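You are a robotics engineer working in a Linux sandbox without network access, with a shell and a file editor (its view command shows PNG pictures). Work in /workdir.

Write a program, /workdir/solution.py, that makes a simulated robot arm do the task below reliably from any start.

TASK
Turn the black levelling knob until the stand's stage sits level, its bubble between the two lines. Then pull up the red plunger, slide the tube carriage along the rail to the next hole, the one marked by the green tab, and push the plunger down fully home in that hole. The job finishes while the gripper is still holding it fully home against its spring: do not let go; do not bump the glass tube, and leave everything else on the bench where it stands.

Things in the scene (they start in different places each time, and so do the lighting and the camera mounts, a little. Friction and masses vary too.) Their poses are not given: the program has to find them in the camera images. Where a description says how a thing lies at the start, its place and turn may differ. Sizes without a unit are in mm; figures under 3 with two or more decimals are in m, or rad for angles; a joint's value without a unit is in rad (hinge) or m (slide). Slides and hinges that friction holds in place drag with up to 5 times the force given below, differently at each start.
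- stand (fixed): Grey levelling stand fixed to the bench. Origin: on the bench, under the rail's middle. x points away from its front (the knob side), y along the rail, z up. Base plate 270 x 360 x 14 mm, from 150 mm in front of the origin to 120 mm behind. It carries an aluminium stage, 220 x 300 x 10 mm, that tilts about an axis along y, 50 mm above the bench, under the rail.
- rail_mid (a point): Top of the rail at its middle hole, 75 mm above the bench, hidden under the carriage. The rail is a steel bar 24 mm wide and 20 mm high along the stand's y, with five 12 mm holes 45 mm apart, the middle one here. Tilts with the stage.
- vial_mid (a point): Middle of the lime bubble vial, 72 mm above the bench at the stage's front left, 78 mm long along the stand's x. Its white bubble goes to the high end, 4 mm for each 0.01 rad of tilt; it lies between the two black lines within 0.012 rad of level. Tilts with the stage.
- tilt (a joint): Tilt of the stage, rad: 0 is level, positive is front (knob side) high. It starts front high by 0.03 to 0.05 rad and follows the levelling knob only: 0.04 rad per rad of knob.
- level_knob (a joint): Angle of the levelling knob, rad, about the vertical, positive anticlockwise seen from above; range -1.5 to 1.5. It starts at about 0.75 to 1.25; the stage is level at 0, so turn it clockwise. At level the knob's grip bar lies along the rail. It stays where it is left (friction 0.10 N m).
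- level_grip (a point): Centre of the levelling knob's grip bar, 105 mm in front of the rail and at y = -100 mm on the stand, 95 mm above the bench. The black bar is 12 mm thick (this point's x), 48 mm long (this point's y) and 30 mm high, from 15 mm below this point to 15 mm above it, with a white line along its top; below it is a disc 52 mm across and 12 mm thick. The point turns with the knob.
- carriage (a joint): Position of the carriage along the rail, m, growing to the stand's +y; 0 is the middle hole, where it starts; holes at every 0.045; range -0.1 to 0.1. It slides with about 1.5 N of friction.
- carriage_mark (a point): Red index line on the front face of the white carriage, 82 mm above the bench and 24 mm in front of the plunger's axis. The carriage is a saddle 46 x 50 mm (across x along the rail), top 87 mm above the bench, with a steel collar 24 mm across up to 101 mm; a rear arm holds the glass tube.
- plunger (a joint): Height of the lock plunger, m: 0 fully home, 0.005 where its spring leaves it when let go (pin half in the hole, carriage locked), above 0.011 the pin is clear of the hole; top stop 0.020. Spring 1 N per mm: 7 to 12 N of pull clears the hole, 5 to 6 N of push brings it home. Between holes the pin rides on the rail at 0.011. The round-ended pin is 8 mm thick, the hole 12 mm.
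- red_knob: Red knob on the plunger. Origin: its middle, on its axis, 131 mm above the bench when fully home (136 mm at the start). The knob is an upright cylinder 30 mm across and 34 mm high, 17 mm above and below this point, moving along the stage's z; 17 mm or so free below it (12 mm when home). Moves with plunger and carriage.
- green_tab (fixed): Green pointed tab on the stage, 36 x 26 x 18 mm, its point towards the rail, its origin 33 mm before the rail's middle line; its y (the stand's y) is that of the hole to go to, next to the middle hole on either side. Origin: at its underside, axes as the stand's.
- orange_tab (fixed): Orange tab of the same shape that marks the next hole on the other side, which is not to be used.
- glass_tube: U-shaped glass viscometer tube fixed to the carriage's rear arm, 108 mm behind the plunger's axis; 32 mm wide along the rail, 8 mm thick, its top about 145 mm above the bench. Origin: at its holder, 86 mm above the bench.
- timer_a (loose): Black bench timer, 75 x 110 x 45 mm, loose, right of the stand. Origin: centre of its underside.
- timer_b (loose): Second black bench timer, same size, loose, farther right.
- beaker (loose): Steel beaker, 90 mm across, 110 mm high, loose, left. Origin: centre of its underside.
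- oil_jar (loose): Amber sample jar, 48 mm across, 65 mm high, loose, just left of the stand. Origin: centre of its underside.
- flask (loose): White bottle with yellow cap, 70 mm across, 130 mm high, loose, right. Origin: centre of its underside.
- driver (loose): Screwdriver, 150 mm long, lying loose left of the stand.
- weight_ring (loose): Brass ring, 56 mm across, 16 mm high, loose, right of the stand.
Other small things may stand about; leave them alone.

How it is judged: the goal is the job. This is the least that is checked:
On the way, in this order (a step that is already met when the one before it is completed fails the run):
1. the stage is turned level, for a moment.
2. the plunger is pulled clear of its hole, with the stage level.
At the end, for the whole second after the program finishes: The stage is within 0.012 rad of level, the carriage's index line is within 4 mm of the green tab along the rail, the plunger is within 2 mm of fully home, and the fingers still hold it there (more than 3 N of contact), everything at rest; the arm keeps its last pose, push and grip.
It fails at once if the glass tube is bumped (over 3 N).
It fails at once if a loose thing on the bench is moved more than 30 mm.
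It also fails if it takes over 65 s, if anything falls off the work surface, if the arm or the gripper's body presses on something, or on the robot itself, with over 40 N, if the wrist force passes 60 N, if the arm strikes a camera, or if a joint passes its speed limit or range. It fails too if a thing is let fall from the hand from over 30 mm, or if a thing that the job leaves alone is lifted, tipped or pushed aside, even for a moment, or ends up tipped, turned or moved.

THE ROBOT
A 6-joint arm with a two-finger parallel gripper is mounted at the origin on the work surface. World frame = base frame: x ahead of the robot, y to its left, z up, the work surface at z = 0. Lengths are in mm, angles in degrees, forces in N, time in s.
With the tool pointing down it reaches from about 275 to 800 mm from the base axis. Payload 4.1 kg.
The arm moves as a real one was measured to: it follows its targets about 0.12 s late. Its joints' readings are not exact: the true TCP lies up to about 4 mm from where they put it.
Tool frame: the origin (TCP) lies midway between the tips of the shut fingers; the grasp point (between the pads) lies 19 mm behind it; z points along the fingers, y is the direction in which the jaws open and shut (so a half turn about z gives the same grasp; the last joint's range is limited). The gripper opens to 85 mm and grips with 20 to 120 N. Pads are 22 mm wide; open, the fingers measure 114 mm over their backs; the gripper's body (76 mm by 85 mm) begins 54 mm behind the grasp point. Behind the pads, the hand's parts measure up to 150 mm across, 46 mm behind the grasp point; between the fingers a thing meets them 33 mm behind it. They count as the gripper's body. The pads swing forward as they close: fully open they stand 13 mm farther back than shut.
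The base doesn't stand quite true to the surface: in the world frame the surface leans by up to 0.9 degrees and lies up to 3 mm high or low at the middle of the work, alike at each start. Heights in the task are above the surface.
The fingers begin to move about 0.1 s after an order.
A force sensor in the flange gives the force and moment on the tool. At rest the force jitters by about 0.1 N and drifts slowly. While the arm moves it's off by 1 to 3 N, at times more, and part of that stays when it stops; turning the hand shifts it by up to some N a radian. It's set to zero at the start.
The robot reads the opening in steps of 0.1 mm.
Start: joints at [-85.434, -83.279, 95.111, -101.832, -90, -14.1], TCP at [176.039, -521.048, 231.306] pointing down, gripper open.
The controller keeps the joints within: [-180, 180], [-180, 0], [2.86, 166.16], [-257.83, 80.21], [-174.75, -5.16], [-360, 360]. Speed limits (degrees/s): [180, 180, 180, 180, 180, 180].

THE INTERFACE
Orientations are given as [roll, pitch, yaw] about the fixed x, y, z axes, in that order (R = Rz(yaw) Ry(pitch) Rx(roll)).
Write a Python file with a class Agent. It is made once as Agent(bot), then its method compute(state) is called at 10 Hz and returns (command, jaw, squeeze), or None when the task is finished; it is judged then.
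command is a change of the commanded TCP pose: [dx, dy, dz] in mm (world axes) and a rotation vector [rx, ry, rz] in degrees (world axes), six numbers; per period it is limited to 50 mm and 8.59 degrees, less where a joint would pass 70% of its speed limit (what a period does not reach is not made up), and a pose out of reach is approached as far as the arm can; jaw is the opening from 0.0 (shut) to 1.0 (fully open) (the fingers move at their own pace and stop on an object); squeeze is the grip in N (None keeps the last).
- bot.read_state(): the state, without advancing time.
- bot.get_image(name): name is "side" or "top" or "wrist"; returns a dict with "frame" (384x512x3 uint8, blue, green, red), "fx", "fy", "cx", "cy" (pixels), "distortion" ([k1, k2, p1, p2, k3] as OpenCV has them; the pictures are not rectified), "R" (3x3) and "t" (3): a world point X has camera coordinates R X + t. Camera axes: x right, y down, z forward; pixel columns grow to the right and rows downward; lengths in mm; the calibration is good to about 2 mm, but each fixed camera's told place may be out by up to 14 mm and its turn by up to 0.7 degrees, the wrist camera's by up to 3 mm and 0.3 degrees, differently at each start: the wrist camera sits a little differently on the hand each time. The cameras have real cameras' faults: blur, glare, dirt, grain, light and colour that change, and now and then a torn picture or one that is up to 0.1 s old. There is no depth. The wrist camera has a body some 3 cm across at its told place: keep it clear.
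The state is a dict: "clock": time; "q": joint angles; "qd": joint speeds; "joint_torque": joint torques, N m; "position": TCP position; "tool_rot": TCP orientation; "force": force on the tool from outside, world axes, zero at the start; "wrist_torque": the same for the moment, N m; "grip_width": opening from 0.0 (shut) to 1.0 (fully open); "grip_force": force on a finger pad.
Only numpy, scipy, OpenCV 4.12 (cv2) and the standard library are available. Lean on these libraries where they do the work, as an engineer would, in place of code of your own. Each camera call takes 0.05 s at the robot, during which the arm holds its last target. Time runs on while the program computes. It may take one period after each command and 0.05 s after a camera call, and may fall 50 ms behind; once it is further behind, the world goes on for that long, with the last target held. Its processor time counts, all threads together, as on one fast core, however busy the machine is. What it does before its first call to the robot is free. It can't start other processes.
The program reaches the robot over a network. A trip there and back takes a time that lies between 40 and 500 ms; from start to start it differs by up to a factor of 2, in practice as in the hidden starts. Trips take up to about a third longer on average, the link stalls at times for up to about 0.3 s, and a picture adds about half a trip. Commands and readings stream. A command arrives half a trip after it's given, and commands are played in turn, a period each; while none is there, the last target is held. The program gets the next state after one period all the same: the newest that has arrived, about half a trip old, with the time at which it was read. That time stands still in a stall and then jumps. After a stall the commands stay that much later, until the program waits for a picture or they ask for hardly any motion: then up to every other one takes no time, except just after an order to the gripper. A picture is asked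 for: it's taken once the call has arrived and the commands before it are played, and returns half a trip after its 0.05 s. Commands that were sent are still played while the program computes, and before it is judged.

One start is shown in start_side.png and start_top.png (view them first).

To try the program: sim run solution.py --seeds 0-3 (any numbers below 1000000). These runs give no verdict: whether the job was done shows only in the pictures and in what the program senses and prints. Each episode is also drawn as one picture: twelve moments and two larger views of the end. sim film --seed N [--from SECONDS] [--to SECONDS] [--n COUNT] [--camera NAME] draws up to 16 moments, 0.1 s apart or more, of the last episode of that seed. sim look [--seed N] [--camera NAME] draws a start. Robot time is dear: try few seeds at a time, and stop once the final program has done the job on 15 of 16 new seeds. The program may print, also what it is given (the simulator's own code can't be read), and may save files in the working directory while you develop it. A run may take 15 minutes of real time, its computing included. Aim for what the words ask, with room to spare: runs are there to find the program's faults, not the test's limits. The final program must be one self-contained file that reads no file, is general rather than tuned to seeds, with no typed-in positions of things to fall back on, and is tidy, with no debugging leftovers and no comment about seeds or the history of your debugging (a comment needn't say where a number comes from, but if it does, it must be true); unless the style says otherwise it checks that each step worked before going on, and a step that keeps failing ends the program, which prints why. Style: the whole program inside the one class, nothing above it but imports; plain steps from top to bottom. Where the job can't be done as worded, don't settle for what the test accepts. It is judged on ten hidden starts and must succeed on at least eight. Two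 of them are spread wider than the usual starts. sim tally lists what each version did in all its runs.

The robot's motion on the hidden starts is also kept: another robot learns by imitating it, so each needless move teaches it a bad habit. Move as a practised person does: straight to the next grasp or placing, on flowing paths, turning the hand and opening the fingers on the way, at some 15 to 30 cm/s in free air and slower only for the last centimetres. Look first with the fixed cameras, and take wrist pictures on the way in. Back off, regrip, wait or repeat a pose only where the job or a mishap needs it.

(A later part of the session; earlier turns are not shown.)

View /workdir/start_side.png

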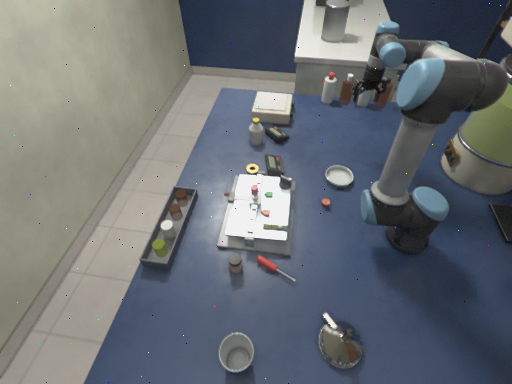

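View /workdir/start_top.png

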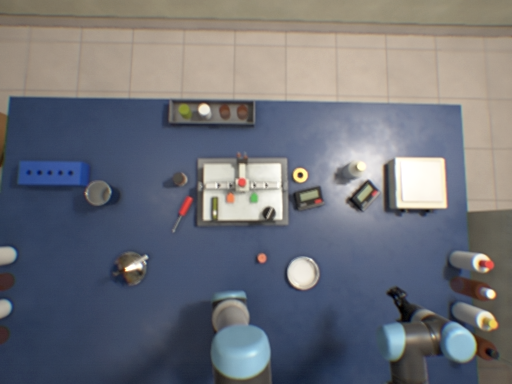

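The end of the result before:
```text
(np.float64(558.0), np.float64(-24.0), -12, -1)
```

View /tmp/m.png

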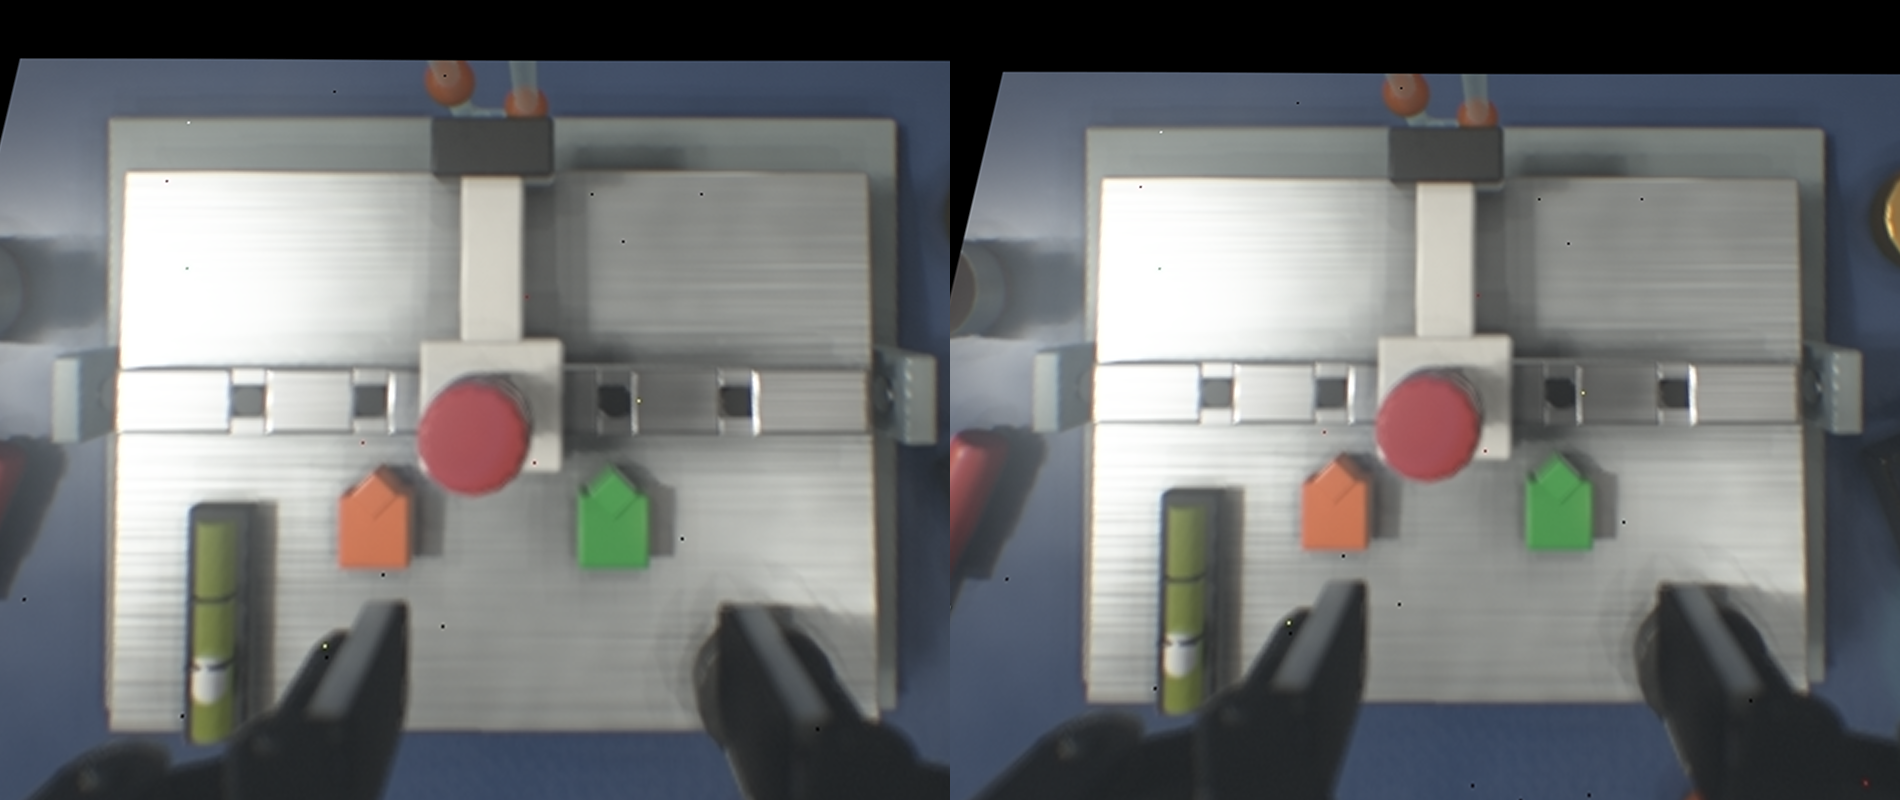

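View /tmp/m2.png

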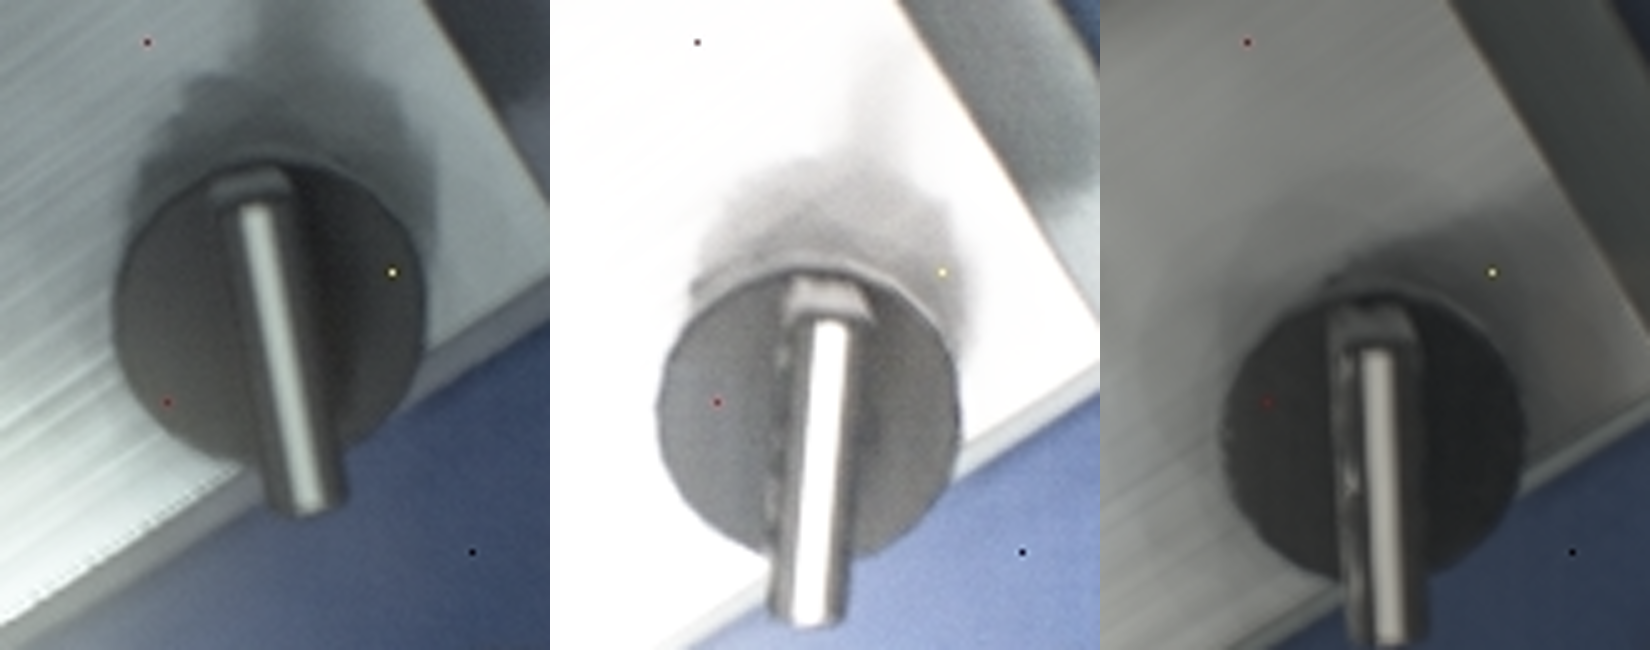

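```bash
cd /workdir; cat > solution.py <<'E'
import cv2
import numpy as np
from scipy.interpolate import BPoly
from scipy.ndimage import gaussian_filter1d, map_coordinates
from scipy.optimize import least_squares
from scipy.spatial.transform import Rotation


class Agent:
    """Levels the stage, then moves the carriage to the green hole and holds the plunger home.

    Lengths are in mm, angles in degrees, forces in N. The stand's pose is
    [x, y, z, roll, pitch, yaw, knob angle]; a hand pose is [x, y, z, yaw], tool down.
    """

    class Failed(Exception):
        """A step of the job did not work."""

    # The stand, in its own frame.
    KNOB = np.array([-105.0, -100.0, 0.0])
    VIAL = np.array([-86.0, 105.0, 72.0])
    PIVOT = np.array([0.0, 0.0, 50.0])
    UP = np.array([0.0, 0.0, 1.0])
    HOLE_PITCH = 45.0
    TILT_PER_KNOB = 0.04
    MAP_CELL = 4.0

    def __init__(self, bot):
        cv2.setNumThreads(1)
        self.bot = bot

    # ------------------------------------------------------------------ geometry

    @staticmethod
    def turn(angle, axis="z"):
        return Rotation.from_euler(axis, angle, degrees=True).as_matrix()

    def on_base(self, points, pose):
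        """World places of points given in the stand's frame."""
        return np.asarray(points) @ self.turn(pose[3:6], "xyz").T + pose[:3]

    def on_stage(self, points, pose):
        """World places of points that tilt with the stage."""
        tilt = self.turn(self.TILT_PER_KNOB * pose[6], "y")
        return self.on_base((points - self.PIVOT) @ tilt.T + self.PIVOT, pose)

    def on_knob(self, points, pose):
        """World places of points that turn with the levelling knob, given about its axis."""
        return self.on_base(points @ self.turn(pose[6]).T + self.KNOB, pose)

    @staticmethod
    def project(view, points):
        """Pixels of world points (cv2.projectPoints is too slow for whole maps)."""
        camera = points @ np.asarray(view["R"]).T + view["t"]
        x, y = camera[..., 0] / camera[..., 2], camera[..., 1] / camera[..., 2]
        k1, k2, p1, p2, k3 = view["distortion"]
        r2 = np.minimum(x * x + y * y, 1.5)
        radial = 1 + r2 * (k1 + r2 * (k2 + r2 * k3))
        u = x * radial + 2 * p1 * x * y + p2 * (r2 + 2 * x * x)
        v = y * radial + 2 * p2 * x * y + p1 * (r2 + 2 * y * y)
        return np.stack([view["fx"] * u + view["cx"], view["fy"] * v + view["cy"]], -1)

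    # ------------------------------------------------------------------ vision

    @staticmethod
    def in_sight(pixels, hand):
        """Which pixels lie in the picture and, in a wrist picture, clear of the fingers."""
        u, v = pixels[..., 0], pixels[..., 1]
        lowest = np.where(abs(u - 256) < 125, 238, 282) if hand else 380
        return (u > 3) & (u < 508) & (v > 3) & (v < lowest)

    @staticmethod
    def contrast(image):
        """Local contrast of lightness and colour, which lighting and glare change little."""
        lab = cv2.cvtColor(image, cv2.COLOR_BGR2Lab) * np.float32([1, 3, 1.5])
        return cv2.GaussianBlur(lab, (0, 0), 1) - cv2.GaussianBlur(lab, (0, 0), 5)

    def sketch(self, yaw, side, eye):
        """The stand as a map at tab height shows it to a camera at `eye` from its origin."""
        image = np.full((121, 121, 3), (140, 95, 75), np.uint8)

        def paint(outline, z, colour):
            flat = np.asarray(outline) @ self.turn(yaw)[:2, :2].T
            flat = eye[:2] + (flat - eye[:2]) * (eye[2] - 70) / (eye[2] - z)
            cells = np.int32(np.round((flat[:, ::-1] / self.MAP_CELL + 60) * 16))
            cv2.fillConvexPoly(image, cells, colour, cv2.LINE_AA, 4)

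        paint(self.box(-150, 120, -180, 180), 14, (130, 130, 130))
        paint(self.box(-135, 85, -150, 150), 55, (215, 215, 215))
        paint(self.tab(side), 73, (90, 190, 80))
        paint(self.tab(-side), 73, (100, 140, 240))
        paint(self.box(-39, 39, -8, 8) + self.VIAL[:2], 72, (50, 130, 110))
        paint(self.circle(26) + self.KNOB[:2], 80, (50, 50, 50))
        for z in range(119, 154, 17):
            paint(self.circle(15), z, (80, 80, 230))
        return self.contrast(image)[12:-12, 8:-8]

    @staticmethod
    def box(x0, x1, y0, y1):
        return np.array([[x0, y0], [x1, y0], [x1, y1], [x0, y1]], float)

    @staticmethod
    def circle(radius):
        angles = np.radians(np.arange(0, 360, 15))
        return radius * np.c_[np.cos(angles), np.sin(angles)]

    def tab(self, side):
        outline = np.array([[-61, -13], [-38, -13], [-25, 0], [-38, 13], [-61, 13]], float)
        return outline + (0, side * self.HOLE_PITCH)

    def search(self, view, centre, reach, yaws, hand=False):
        """Best match of the sketch within `reach` of `centre`: score, x, y, yaw, green side."""
        offsets = [np.arange(-n, n + 1) * self.MAP_CELL
                   for n in np.int32(np.divide(reach, self.MAP_CELL)) + (48, 52)]
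        x, y = np.meshgrid(centre[0] + offsets[0], centre[1] + offsets[1], indexing="ij")
        pixels = self.project(view, np.dstack([x, y, np.full_like(x, 70)]))
        frame = cv2.blur(view["frame"], (5, 5)) if hand else view["frame"]
        plan = cv2.remap(frame, np.float32(pixels), None, cv2.INTER_LINEAR,
                         borderMode=cv2.BORDER_REPLICATE)
        plan = self.contrast(plan) * self.in_sight(pixels, hand)[..., None]
        eye = -np.asarray(view["R"]).T @ view["t"] - (*centre, 0)
        matches = []
        for yaw in yaws:
            for side in (-1, 1):
                scores = cv2.matchTemplate(plan, self.sketch(yaw, side, eye), cv2.TM_CCOEFF_NORMED)
                _, score, _, (column, row) = cv2.minMaxLoc(scores)
                cell = row + 48, column + 52
                matches.append((score, x[cell], y[cell], yaw, side))
        return max(matches)

    def outlines(self, side):
        """Points on the stand's edges: place, outward normal, Lab contrast inside, and part."""
        bright, dark, red, green, grey = (1, 0, 0), (-1, 0, 0), (0, 2, 0), (0, -2, 0), (0, 0, 3)
        shapes = [(self.box(-150, 120, -180, 180), 14, grey, 12, "base"),
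                  (self.box(-135, 85, -150, 150), 55, bright, 8, "stage"),
                  (self.tab(side), 73, green, 4, "stage"),
                  (self.tab(-side), 73, red, 4, "stage"),
                  (self.circle(15), 153, red, 4, "stage"),
                  (self.circle(26), 80, dark, 6, "knob"),
                  (self.box(-2, 2, -23, 23), 110.5, bright, 2, "knob")]
        for hole in (-2, -1, 1, 2):
            shapes.append((self.box(-6, 6, -6, 6) + (0, hole * self.HOLE_PITCH), 75, dark, 6, "stage"))
        rows = []
        for outline, z, colour, spacing, part in shapes:
            for a, b in zip(outline, np.roll(outline, -1, axis=0)):
                length = np.linalg.norm(b - a)
                count = max(1, round(length / spacing))
                normal = np.array([b[1] - a[1], a[0] - b[0], 0]) / length
                for share in (np.arange(count) + 0.5) / count:
                    rows.append((np.append(a + share * (b - a), z), normal, colour, part))
        return [np.array(column) for column in zip(*rows)]

    def fit(self, view, guess, side, knob_spread):
        """Fits the stand's edges to a wrist picture: pose, and the share of edges that agree."""
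        lab = np.float32(cv2.cvtColor(cv2.medianBlur(view["frame"], 3), cv2.COLOR_BGR2Lab))
        points, normals, colours, parts = self.outlines(side)
        spread = np.array([20, 20, 4, 0.5, 0.5, 5, knob_spread])

        def pixels(local, pose):
            world = self.on_base(local, pose)
            for part, place in (("stage", self.on_stage), ("knob", self.on_knob)):
                world[parts == part] = place(local[parts == part], pose)
            return self.project(view, world)

        pose = guess
        for reach in (9, 6, 3, 3):
            start = pixels(points, pose)
            outward = pixels(points + normals, pose) - start
            outward /= np.linalg.norm(outward, axis=1, keepdims=True)
            steps = np.arange(-reach - 3, reach + 3.1, 0.25)
            rays = np.float32(start[:, None] + steps[:, None] * outward[:, None])
            profiles = np.einsum("nsc,nc->ns", cv2.remap(lab, rays, None, cv2.INTER_LINEAR), colours)
            drop = -4 * gaussian_filter1d(profiles, 4, axis=1, order=1)[:, 12:-12]
            edge = start + steps[12 + drop.argmax(axis=1), None] * outward
            used = self.in_sight(start, hand=True) & (drop.max(axis=1) > 3)

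            def misfit(trial):
                gaps = np.sum((pixels(points, trial) - edge) * outward, axis=1)
                return np.r_[gaps[used], (trial - guess) / spread]

            result = least_squares(misfit, pose, loss="cauchy", f_scale=reach / 4, max_nfev=8)
            pose = result.x
        self.dbg = pixels(points, pose), edge, used, result.fun[:-7], outward, points, normals, parts
        return pose, np.sum(abs(result.fun[:-7]) < 1) / np.sum(self.in_sight(start, hand=True))
E
cat > off.py <<'E'
import sys,pickle,glob,time,numpy as np,cv2
from solution import Agent
np.set_printoptions(precision=2,suppress=True,linewidth=150)
A=Agent(None);rows=[];res=[]
for f in sorted(glob.glob('data/w*')):
    D=pickle.load(open(f,'rb'));t=time.process_time()
    m,x,y,yaw,side=A.search(D['top'],(550,0),(250,400),range(-36,37,4));print(m,x,y,yaw,side,time.process_time()-t)
    row=[]
    for v,st in D['w']:
        t=time.process_time()
        r=A.search(v,(x,y),(40,40),yaw+np.arange(-6,7,1.5),True);t1=time.process_time()
        p,q=A.fit(v,np.array([r[1],r[2],0,0,0,r[3],57.]),r[4],20)
        print(np.array(r),p,round(q,2),round(t1-t,3),round(time.process_time()-t1,3),A.on_base(A.KNOB+(0,0,95),p),A.on_stage(np.array([0,0,136]),p))
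        im=cv2.resize(v['frame'],None,fx=2,fy=2);px,e,u,fun=A.dbg[:4];res.append(np.full(len(u),np.nan));res[-1][u]=fun
        for a,g in zip(px[u],fun): cv2.circle(im,tuple(np.int32(a*2+1)),2,(0,255,255) if abs(g)<1 else (255,0,255),-1)
        row.append(im[:620])
    rows.append(np.hstack(row[::2]))
cv2.imwrite('/tmp/m.png',np.vstack(rows))
res=np.array(res);P,N=A.dbg[5:7]
keys=[(p[2],tuple(np.round(n[:2],1)) if p[2] not in(80,153) else 0) for p,n in zip(P,N)]
for k in dict.fromkeys(keys):
    s=np.array([kk==k for kk in keys]);print(k[0],np.array(k[1]),np.nanmedian(res[:,s],axis=1))
E
python -W ignore off.py
```

View /tmp/m.png

```text
0.5837157368659973 518.0 160.0 12 -1 0.34444963299999987
[  0.52 538.   140.    10.5   -1.  ] [530.06 144.26   4.6    0.69  -0.06  12.63  67.59] 0.65 0.053 0.052 [449.62  22.6   98.29] [534.24 143.53 140.5 ]
[  0.43 534.   144.    13.5   -1.  ] [529.53 143.9    2.33   0.15  -0.36  12.95  67.17] 0.69 0.05 0.046 [449.09  22.55  96.42] [532.71 144.27 138.26]
[  0.52 530.   144.    13.5   -1.  ] [529.84 144.68   3.62   0.57  -0.24  12.69  65.52] 0.63 0.05 0.052 [449.2   23.06  97.18] [533.43 144.1  139.54]
[  0.42 534.   144.    12.    -1.  ] [530.1  144.97   3.51   0.54  -0.36  12.68  71.01] 0.67 0.049 0.046 [449.25  23.35  96.9 ] [533.71 144.46 139.42]
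0.6707338690757751 558.0 56.0 -12 -1 0.252597948
[  0.55 550.    48.   -13.5   -1.  ] [547.42  51.17   4.     0.67   0.07 -14.07  52.52] 0.64 0.05 0.05 [421.1  -21.4   97.95] [550.26  48.81 139.93]
[  0.4 550.   48.  -13.5  -1. ] [547.3   50.81   2.4    0.29  -0.52 -13.96  52.72] 0.62 0.052 0.046 [420.32 -21.17  95.93] [549.    49.67 138.37]
[  0.55 546.    52.   -13.5   -1.  ] [548.2   51.14   3.36   0.59   0.18 -14.1   49.42] 0.64 0.052 0.053 [422.04 -21.28  97.65] [551.14  48.96 139.29]
[  0.38 550.    52.   -13.5   -1.  ] [548.33  51.21   2.82   0.6   -0.11 -14.08  52.51] 0.65 0.053 0.046 [421.75 -21.16  96.56] [550.8   49.11 138.76]
0.664823055267334 562.0 -24.0 -12 -1 0.24936105500000005
[  0.45 550.   -32.   -10.5   -1.  ] [547.82 -30.37   0.47   0.22   0.21 -11.97  60.45] 0.61 0.052 0.049 [ 424.63 -106.85   95.47] [551.75 -31.74 136.38]
[  0.32 550.   -32.   -10.5   -1.  ] [548.1  -30.71  -1.14  -0.33  -0.65 -11.97  60.63] 0.7 0.051 0.046 [ 423.71 -106.     93.25] [550.32 -30.37 134.81]
[  0.56 550.   -32.   -12.    -1.  ] [548.65 -30.46   1.09   0.14   0.26 -12.07  54.95] 0.68 0.051 0.044 [ 425.44 -106.61   96.33] [552.42 -31.6  137.01]
[  0.35 550.   -32.   -12.    -1.  ] [548.73 -30.     0.98   0.13   0.09 -12.13  59.77] 0.72 0.05 0.039 [ 425.16 -105.94   95.91] [552.38 -31.1  136.9 ]
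14.0 [ 0. -1.] [-0.78 -0.26 -0.23  0.17 -0.22 -0.23 -0.02  0.07 -0.24 -0.   -0.29 -0.05]
14.0 [1. 0.] [-2.51 -0.04 -0.06 -0.1   0.22 -0.1   0.01  0.   -0.42 -0.13 -0.01 -0.02]
14.0 [0. 1.] [  nan  3.05 -0.14 -0.33   nan   nan -0.02  0.03   nan -3.17 -0.04 -0.24]
14.0 [-1.  0.] [ 0.01 -0.72   nan   nan -0.03 -1.03 -0.27   nan -0.23 -1.36  0.42   nan]
55.0 [ 0. -1.] [ 0.48  0.26  0.18 -0.02  0.03  0.01  0.19  0.01  0.5   0.23  0.2   0.2 ]
55.0 [1. 0.] [  nan   nan -3.14 -3.16 -3.04 -2.98 -2.87 -2.86  0.29 -0.09 -3.05 -2.99]
55.0 [0. 1.] [-0.35   nan  0.32  0.48 -1.24   nan -0.75  0.28 -1.74   nan -0.07  0.36]
55.0 [-1.  0.] [-0.53  1.26  2.83   nan  0.72  2.97   nan   nan  1.3   2.93   nan   nan]
73.0 [ 0. -1.] [-1.32 -0.12  0.23  0.71 -2.96 -1.01 -0.63   nan -0.77 -0.49 -0.12   nan]
73.0 [ 0.7 -0.7] [ 0.44  0.14  1.04  1.39 -0.83 -1.49 -1.43 -1.93  0.59 -0.24  0.26  0.51]
73.0 [0.7 0.7] [ 2.22 -0.11  0.54  0.57  1.94  0.37  0.06 -0.32  1.74  0.16 -0.27 -1.85]
73.0 [0. 1.] [ 1.56  0.51  0.11 -2.46  1.4   0.25  0.87   nan  1.39  0.43  0.6    nan]
73.0 [-1.  0.] [-2.27 -1.   -0.97   nan -0.66 -0.13 -0.49   nan -1.09 -0.35 -0.77   nan]
153.0 0 [ 0.44   nan  1.06  0.66  0.24 -2.9   1.12  0.26  0.86   nan  0.6   0.  ]
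80.0 0 [ 0.21 -0.24 -0.71  0.18  0.53  0.02   nan   nan  0.22 -0.15   nan   nan]
110.5 [ 0. -1.] [0.77 0.02 1.35  nan 0.75 0.28  nan  nan 1.41 0.06  nan  nan]
110.5 [1. 0.] [ 0.04  0.23   nan   nan -0.68 -0.76   nan   nan -0.01  0.03   nan   nan]
110.5 [0. 1.] [ 0.46 -0.01   nan   nan -0.78   nan   nan   nan -0.55   nan   nan   nan]
110.5 [-1.  0.] [ 0.21  0.27 -0.61   nan -0.58 -0.51   nan   nan  0.03  0.21   nan   nan]
75.0 [ 0. -1.] [-0.17 -0.34 -0.48 -0.38  0.42  0.23 -0.51 -0.24  0.36  0.48 -0.2  -0.26]
75.0 [1. 0.] [-0.02 -1.89  0.28  0.62  0.   -1.35  0.84  0.47 -0.53 -2.54  0.09  0.25]
75.0 [0. 1.] [-0.57 -1.03 -1.16 -1.37 -0.81 -1.48 -0.86 -1.   -2.22 -1.73 -0.39 -0.36]
75.0 [-1.  0.] [ 0.73  2.87 -0.16 -0.68  0.98  2.48 -0.1  -0.22  1.02  2.54 -0.1  -0.52]
```

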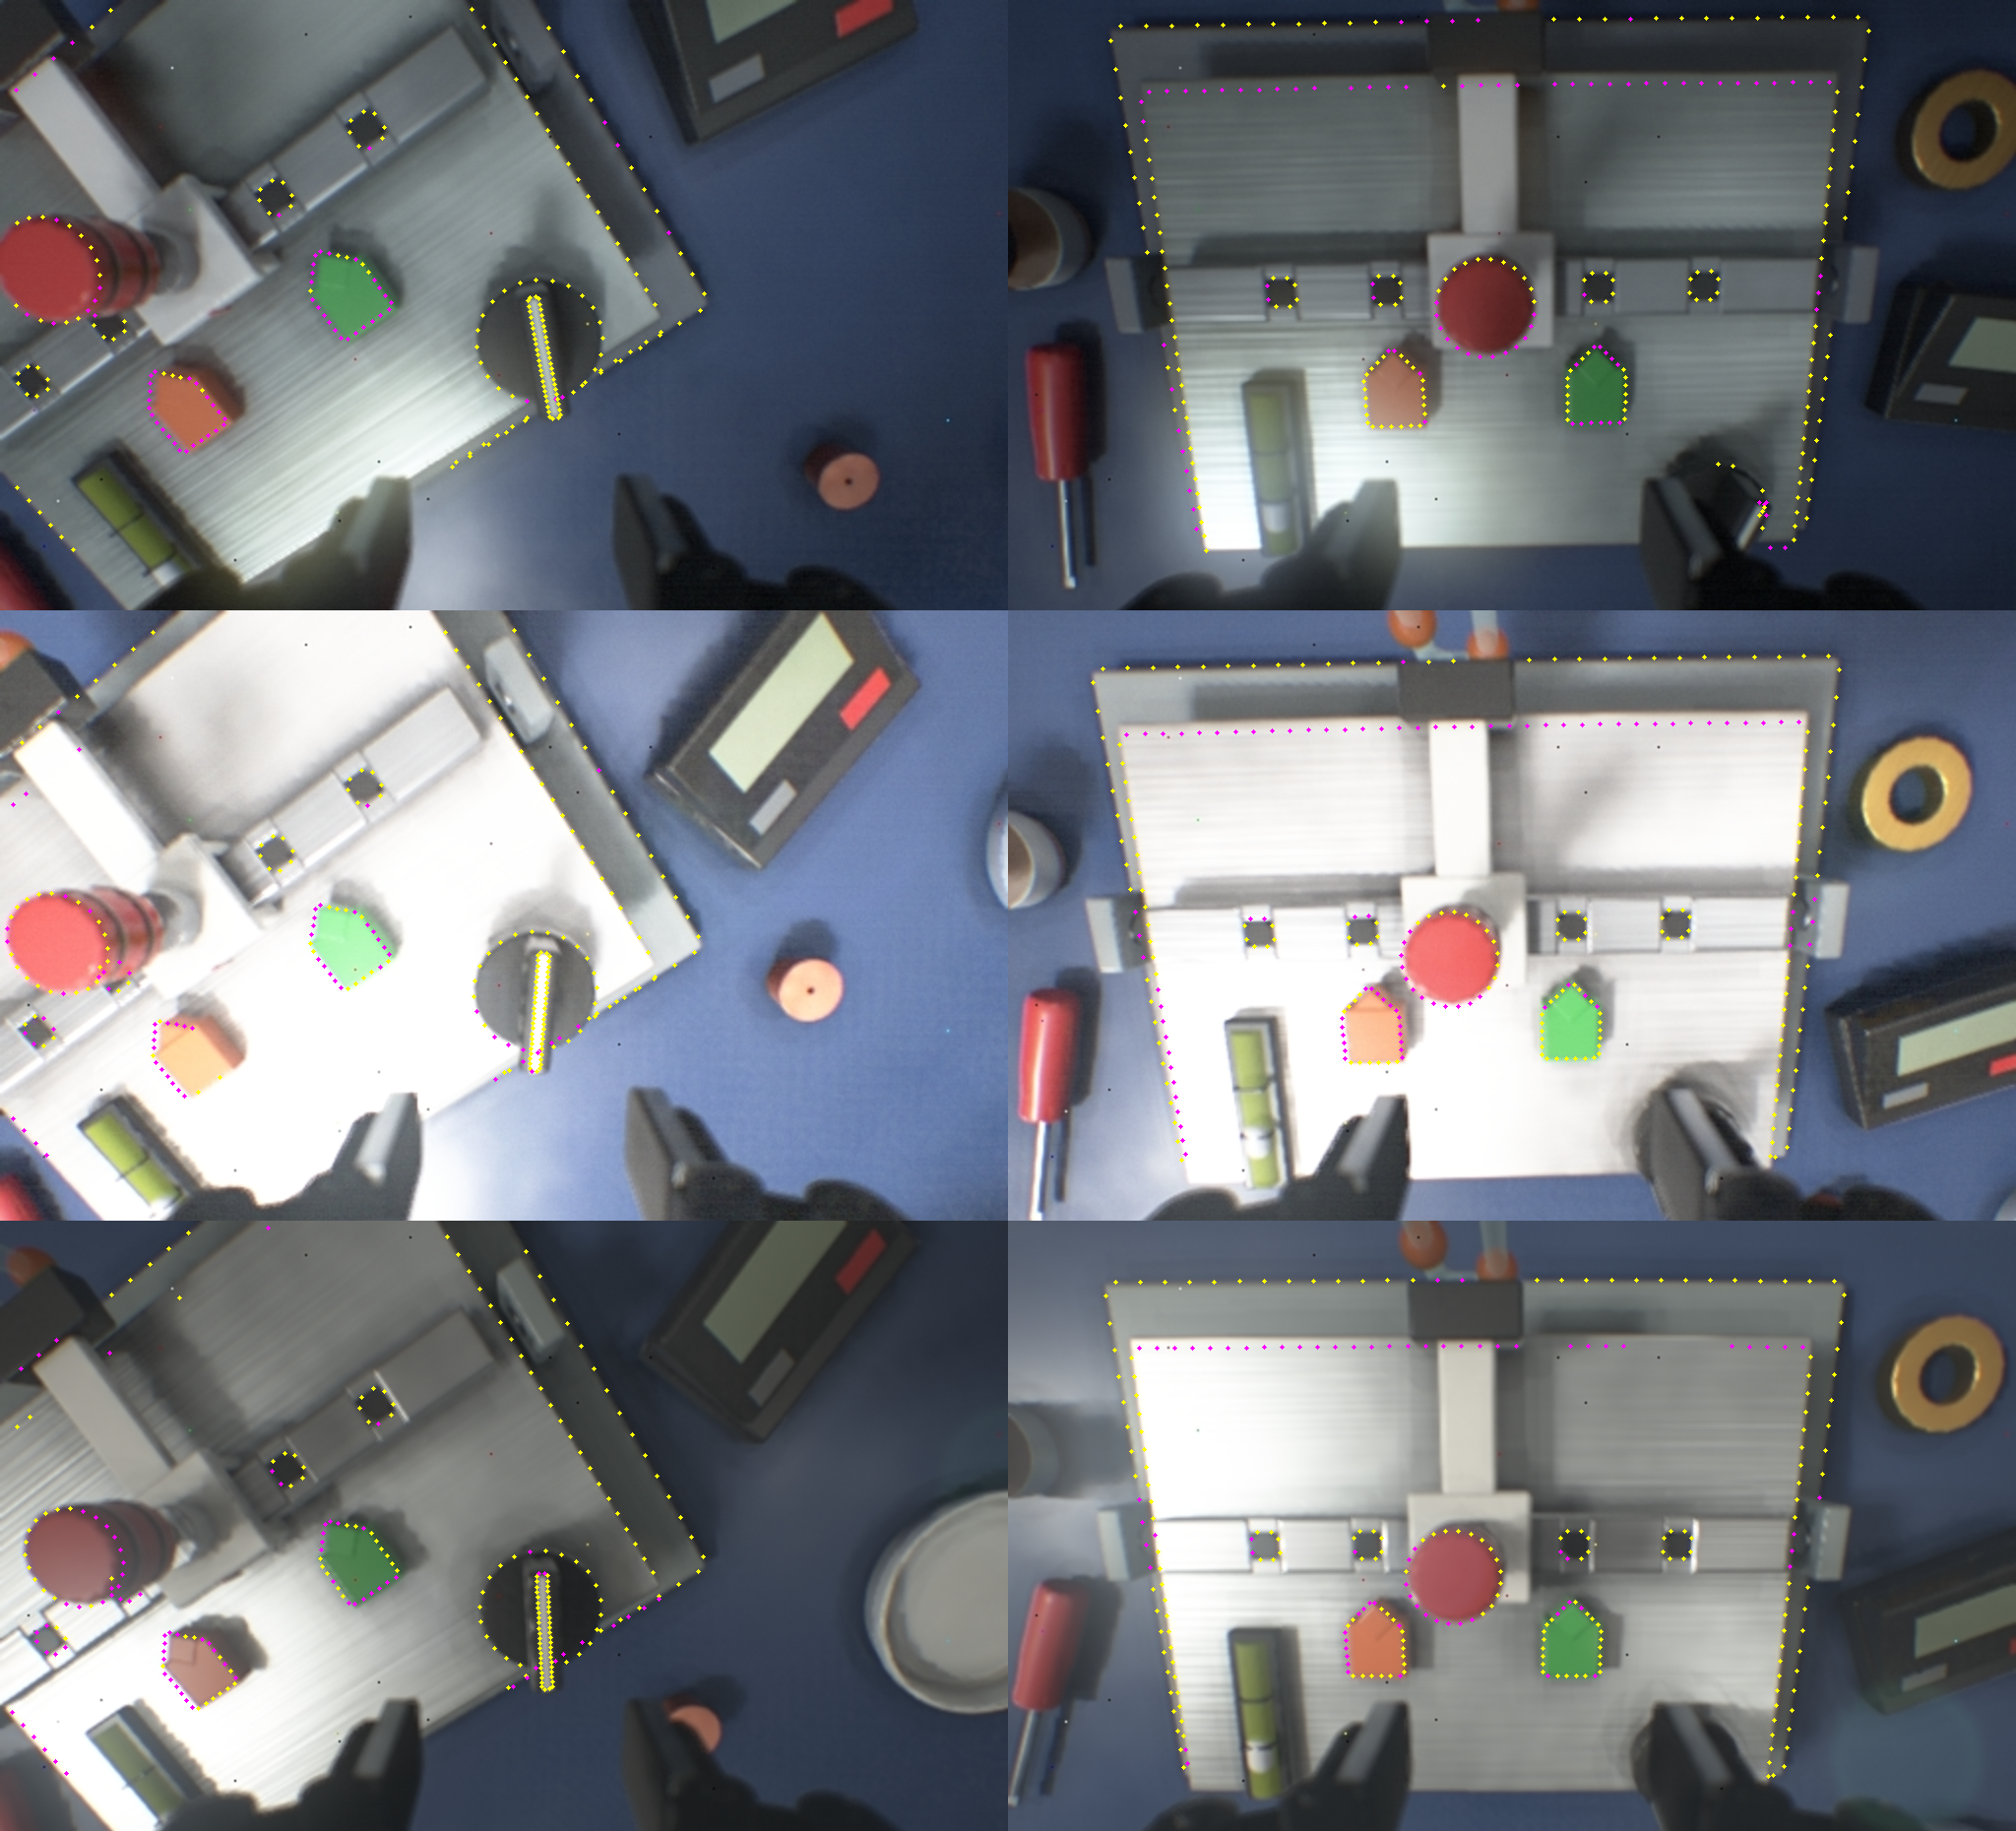

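```bash
cd /workdir; python - <<'E'
s=open('solution.py').read()
s=s.replace("box(-135, 85,","box(-130, 90,")
s=s.replace("[[-61, -13], [-38, -13], [-25, 0], [-38, 13], [-61, 13]]","[[-62, -13], [-38, -13], [-26, 0], [-38, 13], [-62, 13]]")
a=s.index("    def outlines");b=s.index("    def fit")
s=s[:a]+'''    def outlines(self, side, eye):
        """Points on the stand's edges: place, outward normal, Lab contrast inside, and part.

        Where a wall faces the camera at `eye`, the outline runs along the wall's foot.
        """
        bright, dark, red, green, grey = (1, 0, 0), (-1, 0, 0), (0, 2, 0), (0, -2, 0), (0, 0, 3)
        shapes = [  # outline, top, foot, contrast, spacing of the points, part
            (self.box(-150, 120, -180, 180), 14, 0, grey, 12, "base"),
            (self.box(-130, 90, -150, 150), 55, 55, bright, 8, "stage"),
            (self.tab(side), 73, 55, green, 4, "stage"),
            (self.tab(-side), 73, 55, red, 4, "stage"),
            (self.circle(15), 153, 119, red, 4, "stage"),
            (self.circle(26) + self.KNOB[:2], 80, 68, dark, 6, "base"),
            (self.box(-2, 2, -23, 23), 110.5, 110.5, bright, 2, "knob")]
        for hole in (-2, -1, 1, 2):
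            y = hole * self.HOLE_PITCH
            shapes.append((self.box(-6, 6, y - 6, y + 6), 75, 75, dark, 6, "stage"))
        rows = []
        for outline, top, foot, colour, spacing, part in shapes:
            for a, b in zip(outline, np.roll(outline, -1, axis=0)):
                length = np.linalg.norm(b - a)
                count = max(1, round(length / spacing))
                normal = np.array([b[1] - a[1], a[0] - b[0], 0]) / length
                z = foot if normal[:2] @ (eye[:2] - a) > 0 else top
                for share in (np.arange(count) + 0.5) / count:
                    rows.append((np.append(a + share * (b - a), z), normal, colour, part))
        return [np.array(column) for column in zip(*rows)]

'''+s[b:]
s=s.replace("        points, normals, colours, parts = self.outlines(side)\n","        eye = (-np.asarray(view[\"R\"]).T @ view[\"t\"] - guess[:3]) @ self.turn(guess[5])\n        points, normals, colours, parts = self.outlines(side, eye)\n")
open('solution.py','w').write(s)
E
sed -i 's/not in(80,153)/not in(80,153,68,119)/' off.py; python -W ignore off.py
```

```text
0.5727055072784424 518.0 160.0 12 -1 0.36537223100000005
[  0.52 538.   140.    10.5   -1.  ] [529.98 144.58   4.71   0.75  -0.15  12.73  67.46] 0.65 0.053 0.054 [449.62  22.65  98.11] [533.96 143.66 140.61]
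[  0.43 534.   144.    13.5   -1.  ] [530.36 144.4    4.55   0.39  -0.64  12.86  67.22] 0.6 0.05 0.052 [449.36  22.68  97.68] [533.01 144.05 140.49]
[  0.51 530.   144.    13.5   -1.  ] [529.88 144.64   2.92   0.55  -0.76  12.65  94.71] 0.7 0.052 0.051 [448.32  22.92  95.55] [533.96 144.21 138.78]
[  0.4 530.  144.   12.   -1. ] [529.93 144.79   3.22   0.55  -1.12  12.62 108.11] 0.68 0.05 0.047 [447.75  22.98  95.19] [533.96 144.35 139.07]
0.6579717993736267 554.0 56.0 -12 -1 0.2632277920000001
[  0.55 550.    48.   -15.    -1.  ] [547.1   51.54   4.94   0.68   0.31 -14.02  52.39] 0.59 0.052 0.053 [421.23 -21.25  99.31] [550.48  49.03 140.85]
[  0.4 550.   48.  -13.5  -1. ] [547.04  51.33   5.01   0.61   0.33 -14.13  51.93] 0.53 0.05 0.054 [421.08 -21.12  99.54] [550.47  48.96 140.93]
[  0.55 546.    52.   -13.5   -1.  ] [547.97  51.26   3.36   0.59  -0.07 -14.12  77.68] 0.71 0.053 0.048 [421.4  -21.02  97.19] [551.99  48.8  139.23]
[  0.38 546.    52.   -13.5   -1.  ] [548.12  51.31   2.87   0.59  -0.51 -14.11  75.86] 0.75 0.052 0.043 [420.87 -20.81  95.91] [551.03  49.15 138.78]
0.6638666987419128 562.0 -24.0 -12 -1 0.24278819400000007
[  0.45 550.   -32.   -10.5   -1.  ] [547.85 -30.26   0.95   0.38   0.18 -12.21  60.71] 0.58 0.048 0.045 [ 424.24 -106.46   95.63] [551.65 -32.   136.86]
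[  0.32 550.   -32.   -10.5   -1.  ] [548.02 -30.79  -0.71  -0.27  -0.34 -12.15  60.22] 0.6 0.048 0.053 [ 423.86 -105.9    94.12] [550.89 -30.76 135.23]
[  0.56 550.   -32.   -12.    -1.  ] [548.42 -30.44   0.85   0.22  -0.07 -12.02  77.49] 0.71 0.048 0.039 [ 424.71 -106.71   95.35] [552.71 -31.89 136.73]
[  0.33 546.   -28.   -12.    -1.  ] [548.57 -30.08   0.76   0.26  -0.66 -12.07  81.43] 0.77 0.046 0.04 [ 423.84 -106.11   94.09] [551.68 -31.37 136.67]
14.0 [ 0. -1.] [-0.83 -0.33 -0.53 -0.1  -0.25 -0.14 -0.23 -0.02 -0.51  0.   -0.28  0.27]
14.0 [1. 0.] [-2.58   nan  0.03 -0.24  0.12  0.14 -0.02 -0.29 -0.21 -0.36 -0.28 -0.25]
14.0 [0. 1.] [  nan   nan  0.03 -0.44   nan   nan  0.05  0.08 -2.95   nan -0.03 -0.1 ]
14.0 [-1.  0.] [-0.02 -1.14   nan   nan  0.47  1.19 -0.2    nan -0.   -0.32 -0.23   nan]
55.0 [ 0. -1.] [0.25 0.5  0.22 0.   0.   0.05 0.3  0.02 0.25 0.18 0.26 0.  ]
55.0 [1. 0.] [ 0.18   nan  0.01  0.29 -0.    0.35  0.01 -0.02  0.4   0.58  0.7   0.28]
55.0 [0. 1.] [ 0.01  1.99  0.03  0.18  1.86  3.04  0.01  0.05  1.01  1.04 -0.01  0.02]
55.0 [-1.  0.] [ 0.84  0.69 -0.13   nan -3.03 -1.39   nan   nan -3.   -2.06   nan   nan]
73.0 [ 0. -1.] [3.01 3.02 0.58 1.12 1.01 2.97 0.28  nan 2.99 2.86 0.49  nan]
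55.0 [ 0.7 -0.7] [1.12 1.3  1.23 1.23 0.76 1.04 1.63 1.1  3.   2.74 2.24 2.23]
55.0 [0.7 0.7] [1.83 1.74 1.78 1.13 1.75 2.74 0.61 1.33 1.38 0.44 1.25 0.86]
73.0 [-1.  0.] [-0.86 -0.12  0.12   nan  0.62  0.7   1.02   nan -0.    0.54  0.63   nan]
73.0 [0. 1.] [2.22 2.43 0.67 0.55 2.6  3.12 2.02  nan 2.28 0.75 1.01  nan]
119.0 0 [0.71 0.5  1.08 1.32 1.23 1.68 3.05 2.21 0.27 2.61 2.64 1.45]
153.0 0 [2.53 2.98 0.79 0.08 2.   2.83 0.65 0.6  2.    nan 0.69 0.74]
68.0 0 [ 0.72  0.73 -2.52 -3.    1.63  2.33   nan -3.01  0.88  1.05   nan   nan]
80.0 0 [-0.01  0.09 -1.55   nan  0.74  0.54   nan   nan  0.26  0.     nan   nan]
110.5 [ 0. -1.] [ 0.79  0.15   nan   nan  0.27  0.01   nan   nan  0.62 -0.07   nan   nan]
110.5 [1. 0.] [ 0.22  0.25   nan   nan -0.49 -0.21   nan   nan  0.    0.24   nan   nan]
110.5 [0. 1.] [ 0.32  0.39   nan   nan -0.03   nan   nan   nan   nan   nan   nan   nan]
110.5 [-1.  0.] [ 0.27  0.25   nan   nan -0.77 -1.03   nan   nan  0.24  0.01   nan   nan]
75.0 [ 0. -1.] [-0.22 -1.02 -0.29 -0.28 -0.12 -0.43 -0.5  -0.23  0.25  0.51 -0.02  0.  ]
75.0 [1. 0.] [-0.04 -0.22  0.26 -0.12  0.24  0.3   0.77  0.1  -0.97 -2.15 -0.13 -0.53]
75.0 [0. 1.] [-0.27  0.01 -1.33 -1.58 -0.14 -0.05 -0.65 -0.89 -2.1  -1.5  -0.61 -0.63]
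75.0 [-1.  0.] [ 0.79  1.36 -0.01 -0.01  0.75  0.79 -0.02  0.27  0.74  2.04  0.01  0.29]
```

```bash
cd /workdir; python - <<'E'
s=open('solution.py').read()
s=s.replace("[[-62, -13], [-38, -13], [-26, 0], [-38, 13], [-62, 13]]","[[-61.5, -12.3], [-39, -12.3], [-27, 0], [-39, 12.3], [-61.5, 12.3]]")
s=s.replace("73, 55, green","71, 56, green").replace("73, 55, red","71, 56, red").replace("(self.circle(15), 153, 119,","(self.circle(14.5), 151, 121,").replace("self.circle(26) + self.KNOB[:2], 80, 68","self.circle(25.5) + self.KNOB[:2], 80, 70")
open('solution.py','w').write(s)
s=open('off.py').read()
s=s.replace("not in(80,153,68,119)","not in(80,151,70,121)").replace("r[3],57.]),r[4],20)","r[3],p[6] if row else 57.]),r[4],1 if row else 20)")
open('off.py','w').write(s)
E
python -W ignore off.py
```

```text
0.5723706483840942 518.0 160.0 12 -1 0.33573886899999994
[  0.52 538.   140.    10.5   -1.  ] [529.99 144.42   5.11   0.63  -0.04  12.79  67.47] 0.74 0.049 0.046 [449.89  22.64  98.93] [534.17 143.84 141.01]
[  0.42 534.   144.    13.5   -1.  ] [530.38 144.21   5.05   0.48  -0.36  12.7   67.43] 0.7 0.048 0.05 [449.53  22.66  98.54] [533.74 143.79 140.97]
[  0.51 530.   144.    13.5   -1.  ] [529.3  144.62   3.62   0.51  -0.08  12.68  67.73] 0.74 0.048 0.04 [448.87  23.16  97.59] [533.34 144.3  139.53]
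[  0.4 530.  144.   12.   -1. ] [529.43 144.71   3.4    0.66  -0.3   12.68  68.18] 0.68 0.05 0.044 [448.7   22.93  96.68] [533.07 143.92 139.31]
0.6586691737174988 554.0 56.0 -12 -1 0.2616061999999999
[  0.55 550.    48.   -15.    -1.  ] [546.96  51.3    5.23   0.57   0.43 -14.09  52.47] 0.75 0.053 0.046 [421.24 -21.21 100.02] [550.68  48.99 141.14]
[  0.4 550.   48.  -13.5  -1. ] [547.1   51.17   4.62   0.53   0.15 -14.1   52.28] 0.72 0.057 0.052 [420.93 -21.15  98.97] [550.18  49.11 140.55]
[  0.55 546.    52.   -13.5   -1.  ] [547.88  51.21   3.43   0.64  -0.11 -14.12  69.06] 0.8 0.054 0.046 [421.22 -21.14  97.1 ] [551.26  48.79 139.33]
[  0.37 546.    52.   -13.5   -1.  ] [548.12  51.22   2.78   0.68  -0.46 -14.1   69.13] 0.8 0.056 0.044 [420.92 -21.1   95.74] [550.69  48.91 138.7 ]
0.6644206047058105 562.0 -24.0 -12 -1 0.2682294540000001
[  0.45 550.   -32.   -10.5   -1.  ] [547.37 -30.2    2.31   0.25   0.52 -12.09  60.62] 0.67 0.051 0.046 [ 424.5  -106.57   97.82] [552.01 -31.81 138.19]
[  0.31 550.   -32.   -10.5   -1.  ] [547.66 -30.19   1.59   0.12   0.19 -12.09  60.55] 0.65 0.052 0.049 [ 424.3  -106.22   96.73] [551.59 -31.31 137.5 ]
[  0.56 550.   -32.   -12.    -1.  ] [548.21 -30.33   1.18   0.12   0.08 -12.05  60.91] 0.79 0.053 0.044 [ 424.74 -106.42   96.13] [551.92 -31.41 137.1 ]
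[  0.33 546.   -28.   -12.    -1.  ] [548.49 -30.06   0.74   0.21  -0.24 -12.08  61.11] 0.78 0.052 0.041 [ 424.44 -106.14   94.93] [551.42 -31.2  136.67]
14.0 [ 0. -1.] [-0.54 -0.24 -0.14 -0.04 -0.03 -0.05 -0.27 -0.01 -0.02 -0.12 -0.21  0.21]
14.0 [1. 0.] [-2.41   nan -0.71 -1.04 -0.03  0.15 -0.25 -0.24 -0.18 -0.03 -0.48 -0.26]
14.0 [0. 1.] [  nan   nan -0.22 -0.28   nan   nan  0.08  0.05 -2.96   nan  0.02 -0.24]
14.0 [-1.  0.] [ 0.01 -0.22   nan   nan  1.01  0.87 -0.3    nan  0.95  1.02  0.52   nan]
55.0 [ 0. -1.] [ 0.47  0.79  0.23 -0.02  0.23  0.01  0.23  0.01  0.47  0.26  0.27 -0.01]
55.0 [1. 0.] [ 0.61   nan  0.28  0.98  0.2   0.38  0.    0.26  0.81 -0.76  0.77  0.75]
55.0 [0. 1.] [ 0.02   nan  0.49  0.46 -0.2    nan -0.5   0.05  0.27   nan  0.03  0.01]
55.0 [-1.  0.] [ 0.88  1.26 -0.17   nan -2.97 -1.66   nan   nan -2.79 -0.99   nan   nan]
71.0 [ 0. -1.] [ 1.99  3.02 -0.76 -0.24 -0.01  3.04 -0.72   nan  2.98  3.   -1.     nan]
56.0 [ 0.7 -0.7] [ 0.46  0.15  1.14  0.52 -0.3  -0.47  0.5   0.73  2.24  2.5   1.87  1.13]
56.0 [0.7 0.7] [-0.05 -0.22  0.89  0.13  0.09 -0.17 -0.78  0.01  0.14  0.01  0.24  0.01]
56.0 [0. 1.] [-0.12  0.11  0.63 -0.01  0.63  0.56 -0.15  0.01  0.27  0.38 -0.25   nan]
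71.0 [-1.  0.] [-1.21 -1.28 -0.65   nan  0.05 -0.02 -0.1    nan -0.35 -0.25 -0.48   nan]
56.0 [ 0. -1.] [-0.63 -0.27  1.13  0.28 -0.39 -0.57  0.39  1.48   nan   nan  1.49   nan]
71.0 [0. 1.] [ 0.37  0.42 -0.26 -0.91  0.52  0.19  0.35   nan  1.38  1.02 -0.11   nan]
121.0 0 [-1.32 -0.65  0.24  2.96 -0.6  -0.1   2.97  0.64 -0.7  -0.85  2.98  0.51]
151.0 0 [ 0.26  1.68  0.27 -0.23 -0.17  1.74  0.    0.   -0.2   0.97  0.53 -0.73]
70.0 0 [ 0.24  0.22  1.02  0.15  0.96  1.38   nan -3.01  0.38  0.5    nan   nan]
80.0 0 [-0.51 -0.46 -1.16   nan  0.26 -0.3    nan   nan  0.47 -0.24   nan   nan]
110.5 [ 0. -1.] [ 1.03  0.3   0.77   nan  0.22 -0.1    nan   nan  0.51 -0.1    nan   nan]
110.5 [1. 0.] [ 0.24  0.21   nan   nan -0.3  -0.3    nan   nan  0.24  0.25   nan   nan]
110.5 [0. 1.] [0.34 0.6   nan  nan 0.4   nan  nan  nan  nan  nan  nan  nan]
110.5 [-1.  0.] [ 0.01  0.06 -0.93   nan -0.95 -0.84   nan   nan  0.01  0.13   nan   nan]
75.0 [ 0. -1.] [-0.39 -0.7  -0.63 -0.23  0.21 -0.47 -0.49 -0.   -0.29 -0.49 -0.25  0.  ]
75.0 [1. 0.] [ 0.2   0.04 -0.   -0.23  0.45  0.01  0.36  0.13 -0.5  -1.24 -0.63 -0.49]
75.0 [0. 1.] [-0.11 -0.05 -1.   -1.65 -0.21 -0.28 -0.88 -1.12 -1.08 -0.51 -0.5  -0.5 ]
75.0 [-1.  0.] [0.55 0.83 0.23 0.12 0.55 1.   0.3  0.25 0.66 1.24 0.51 0.24]
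```

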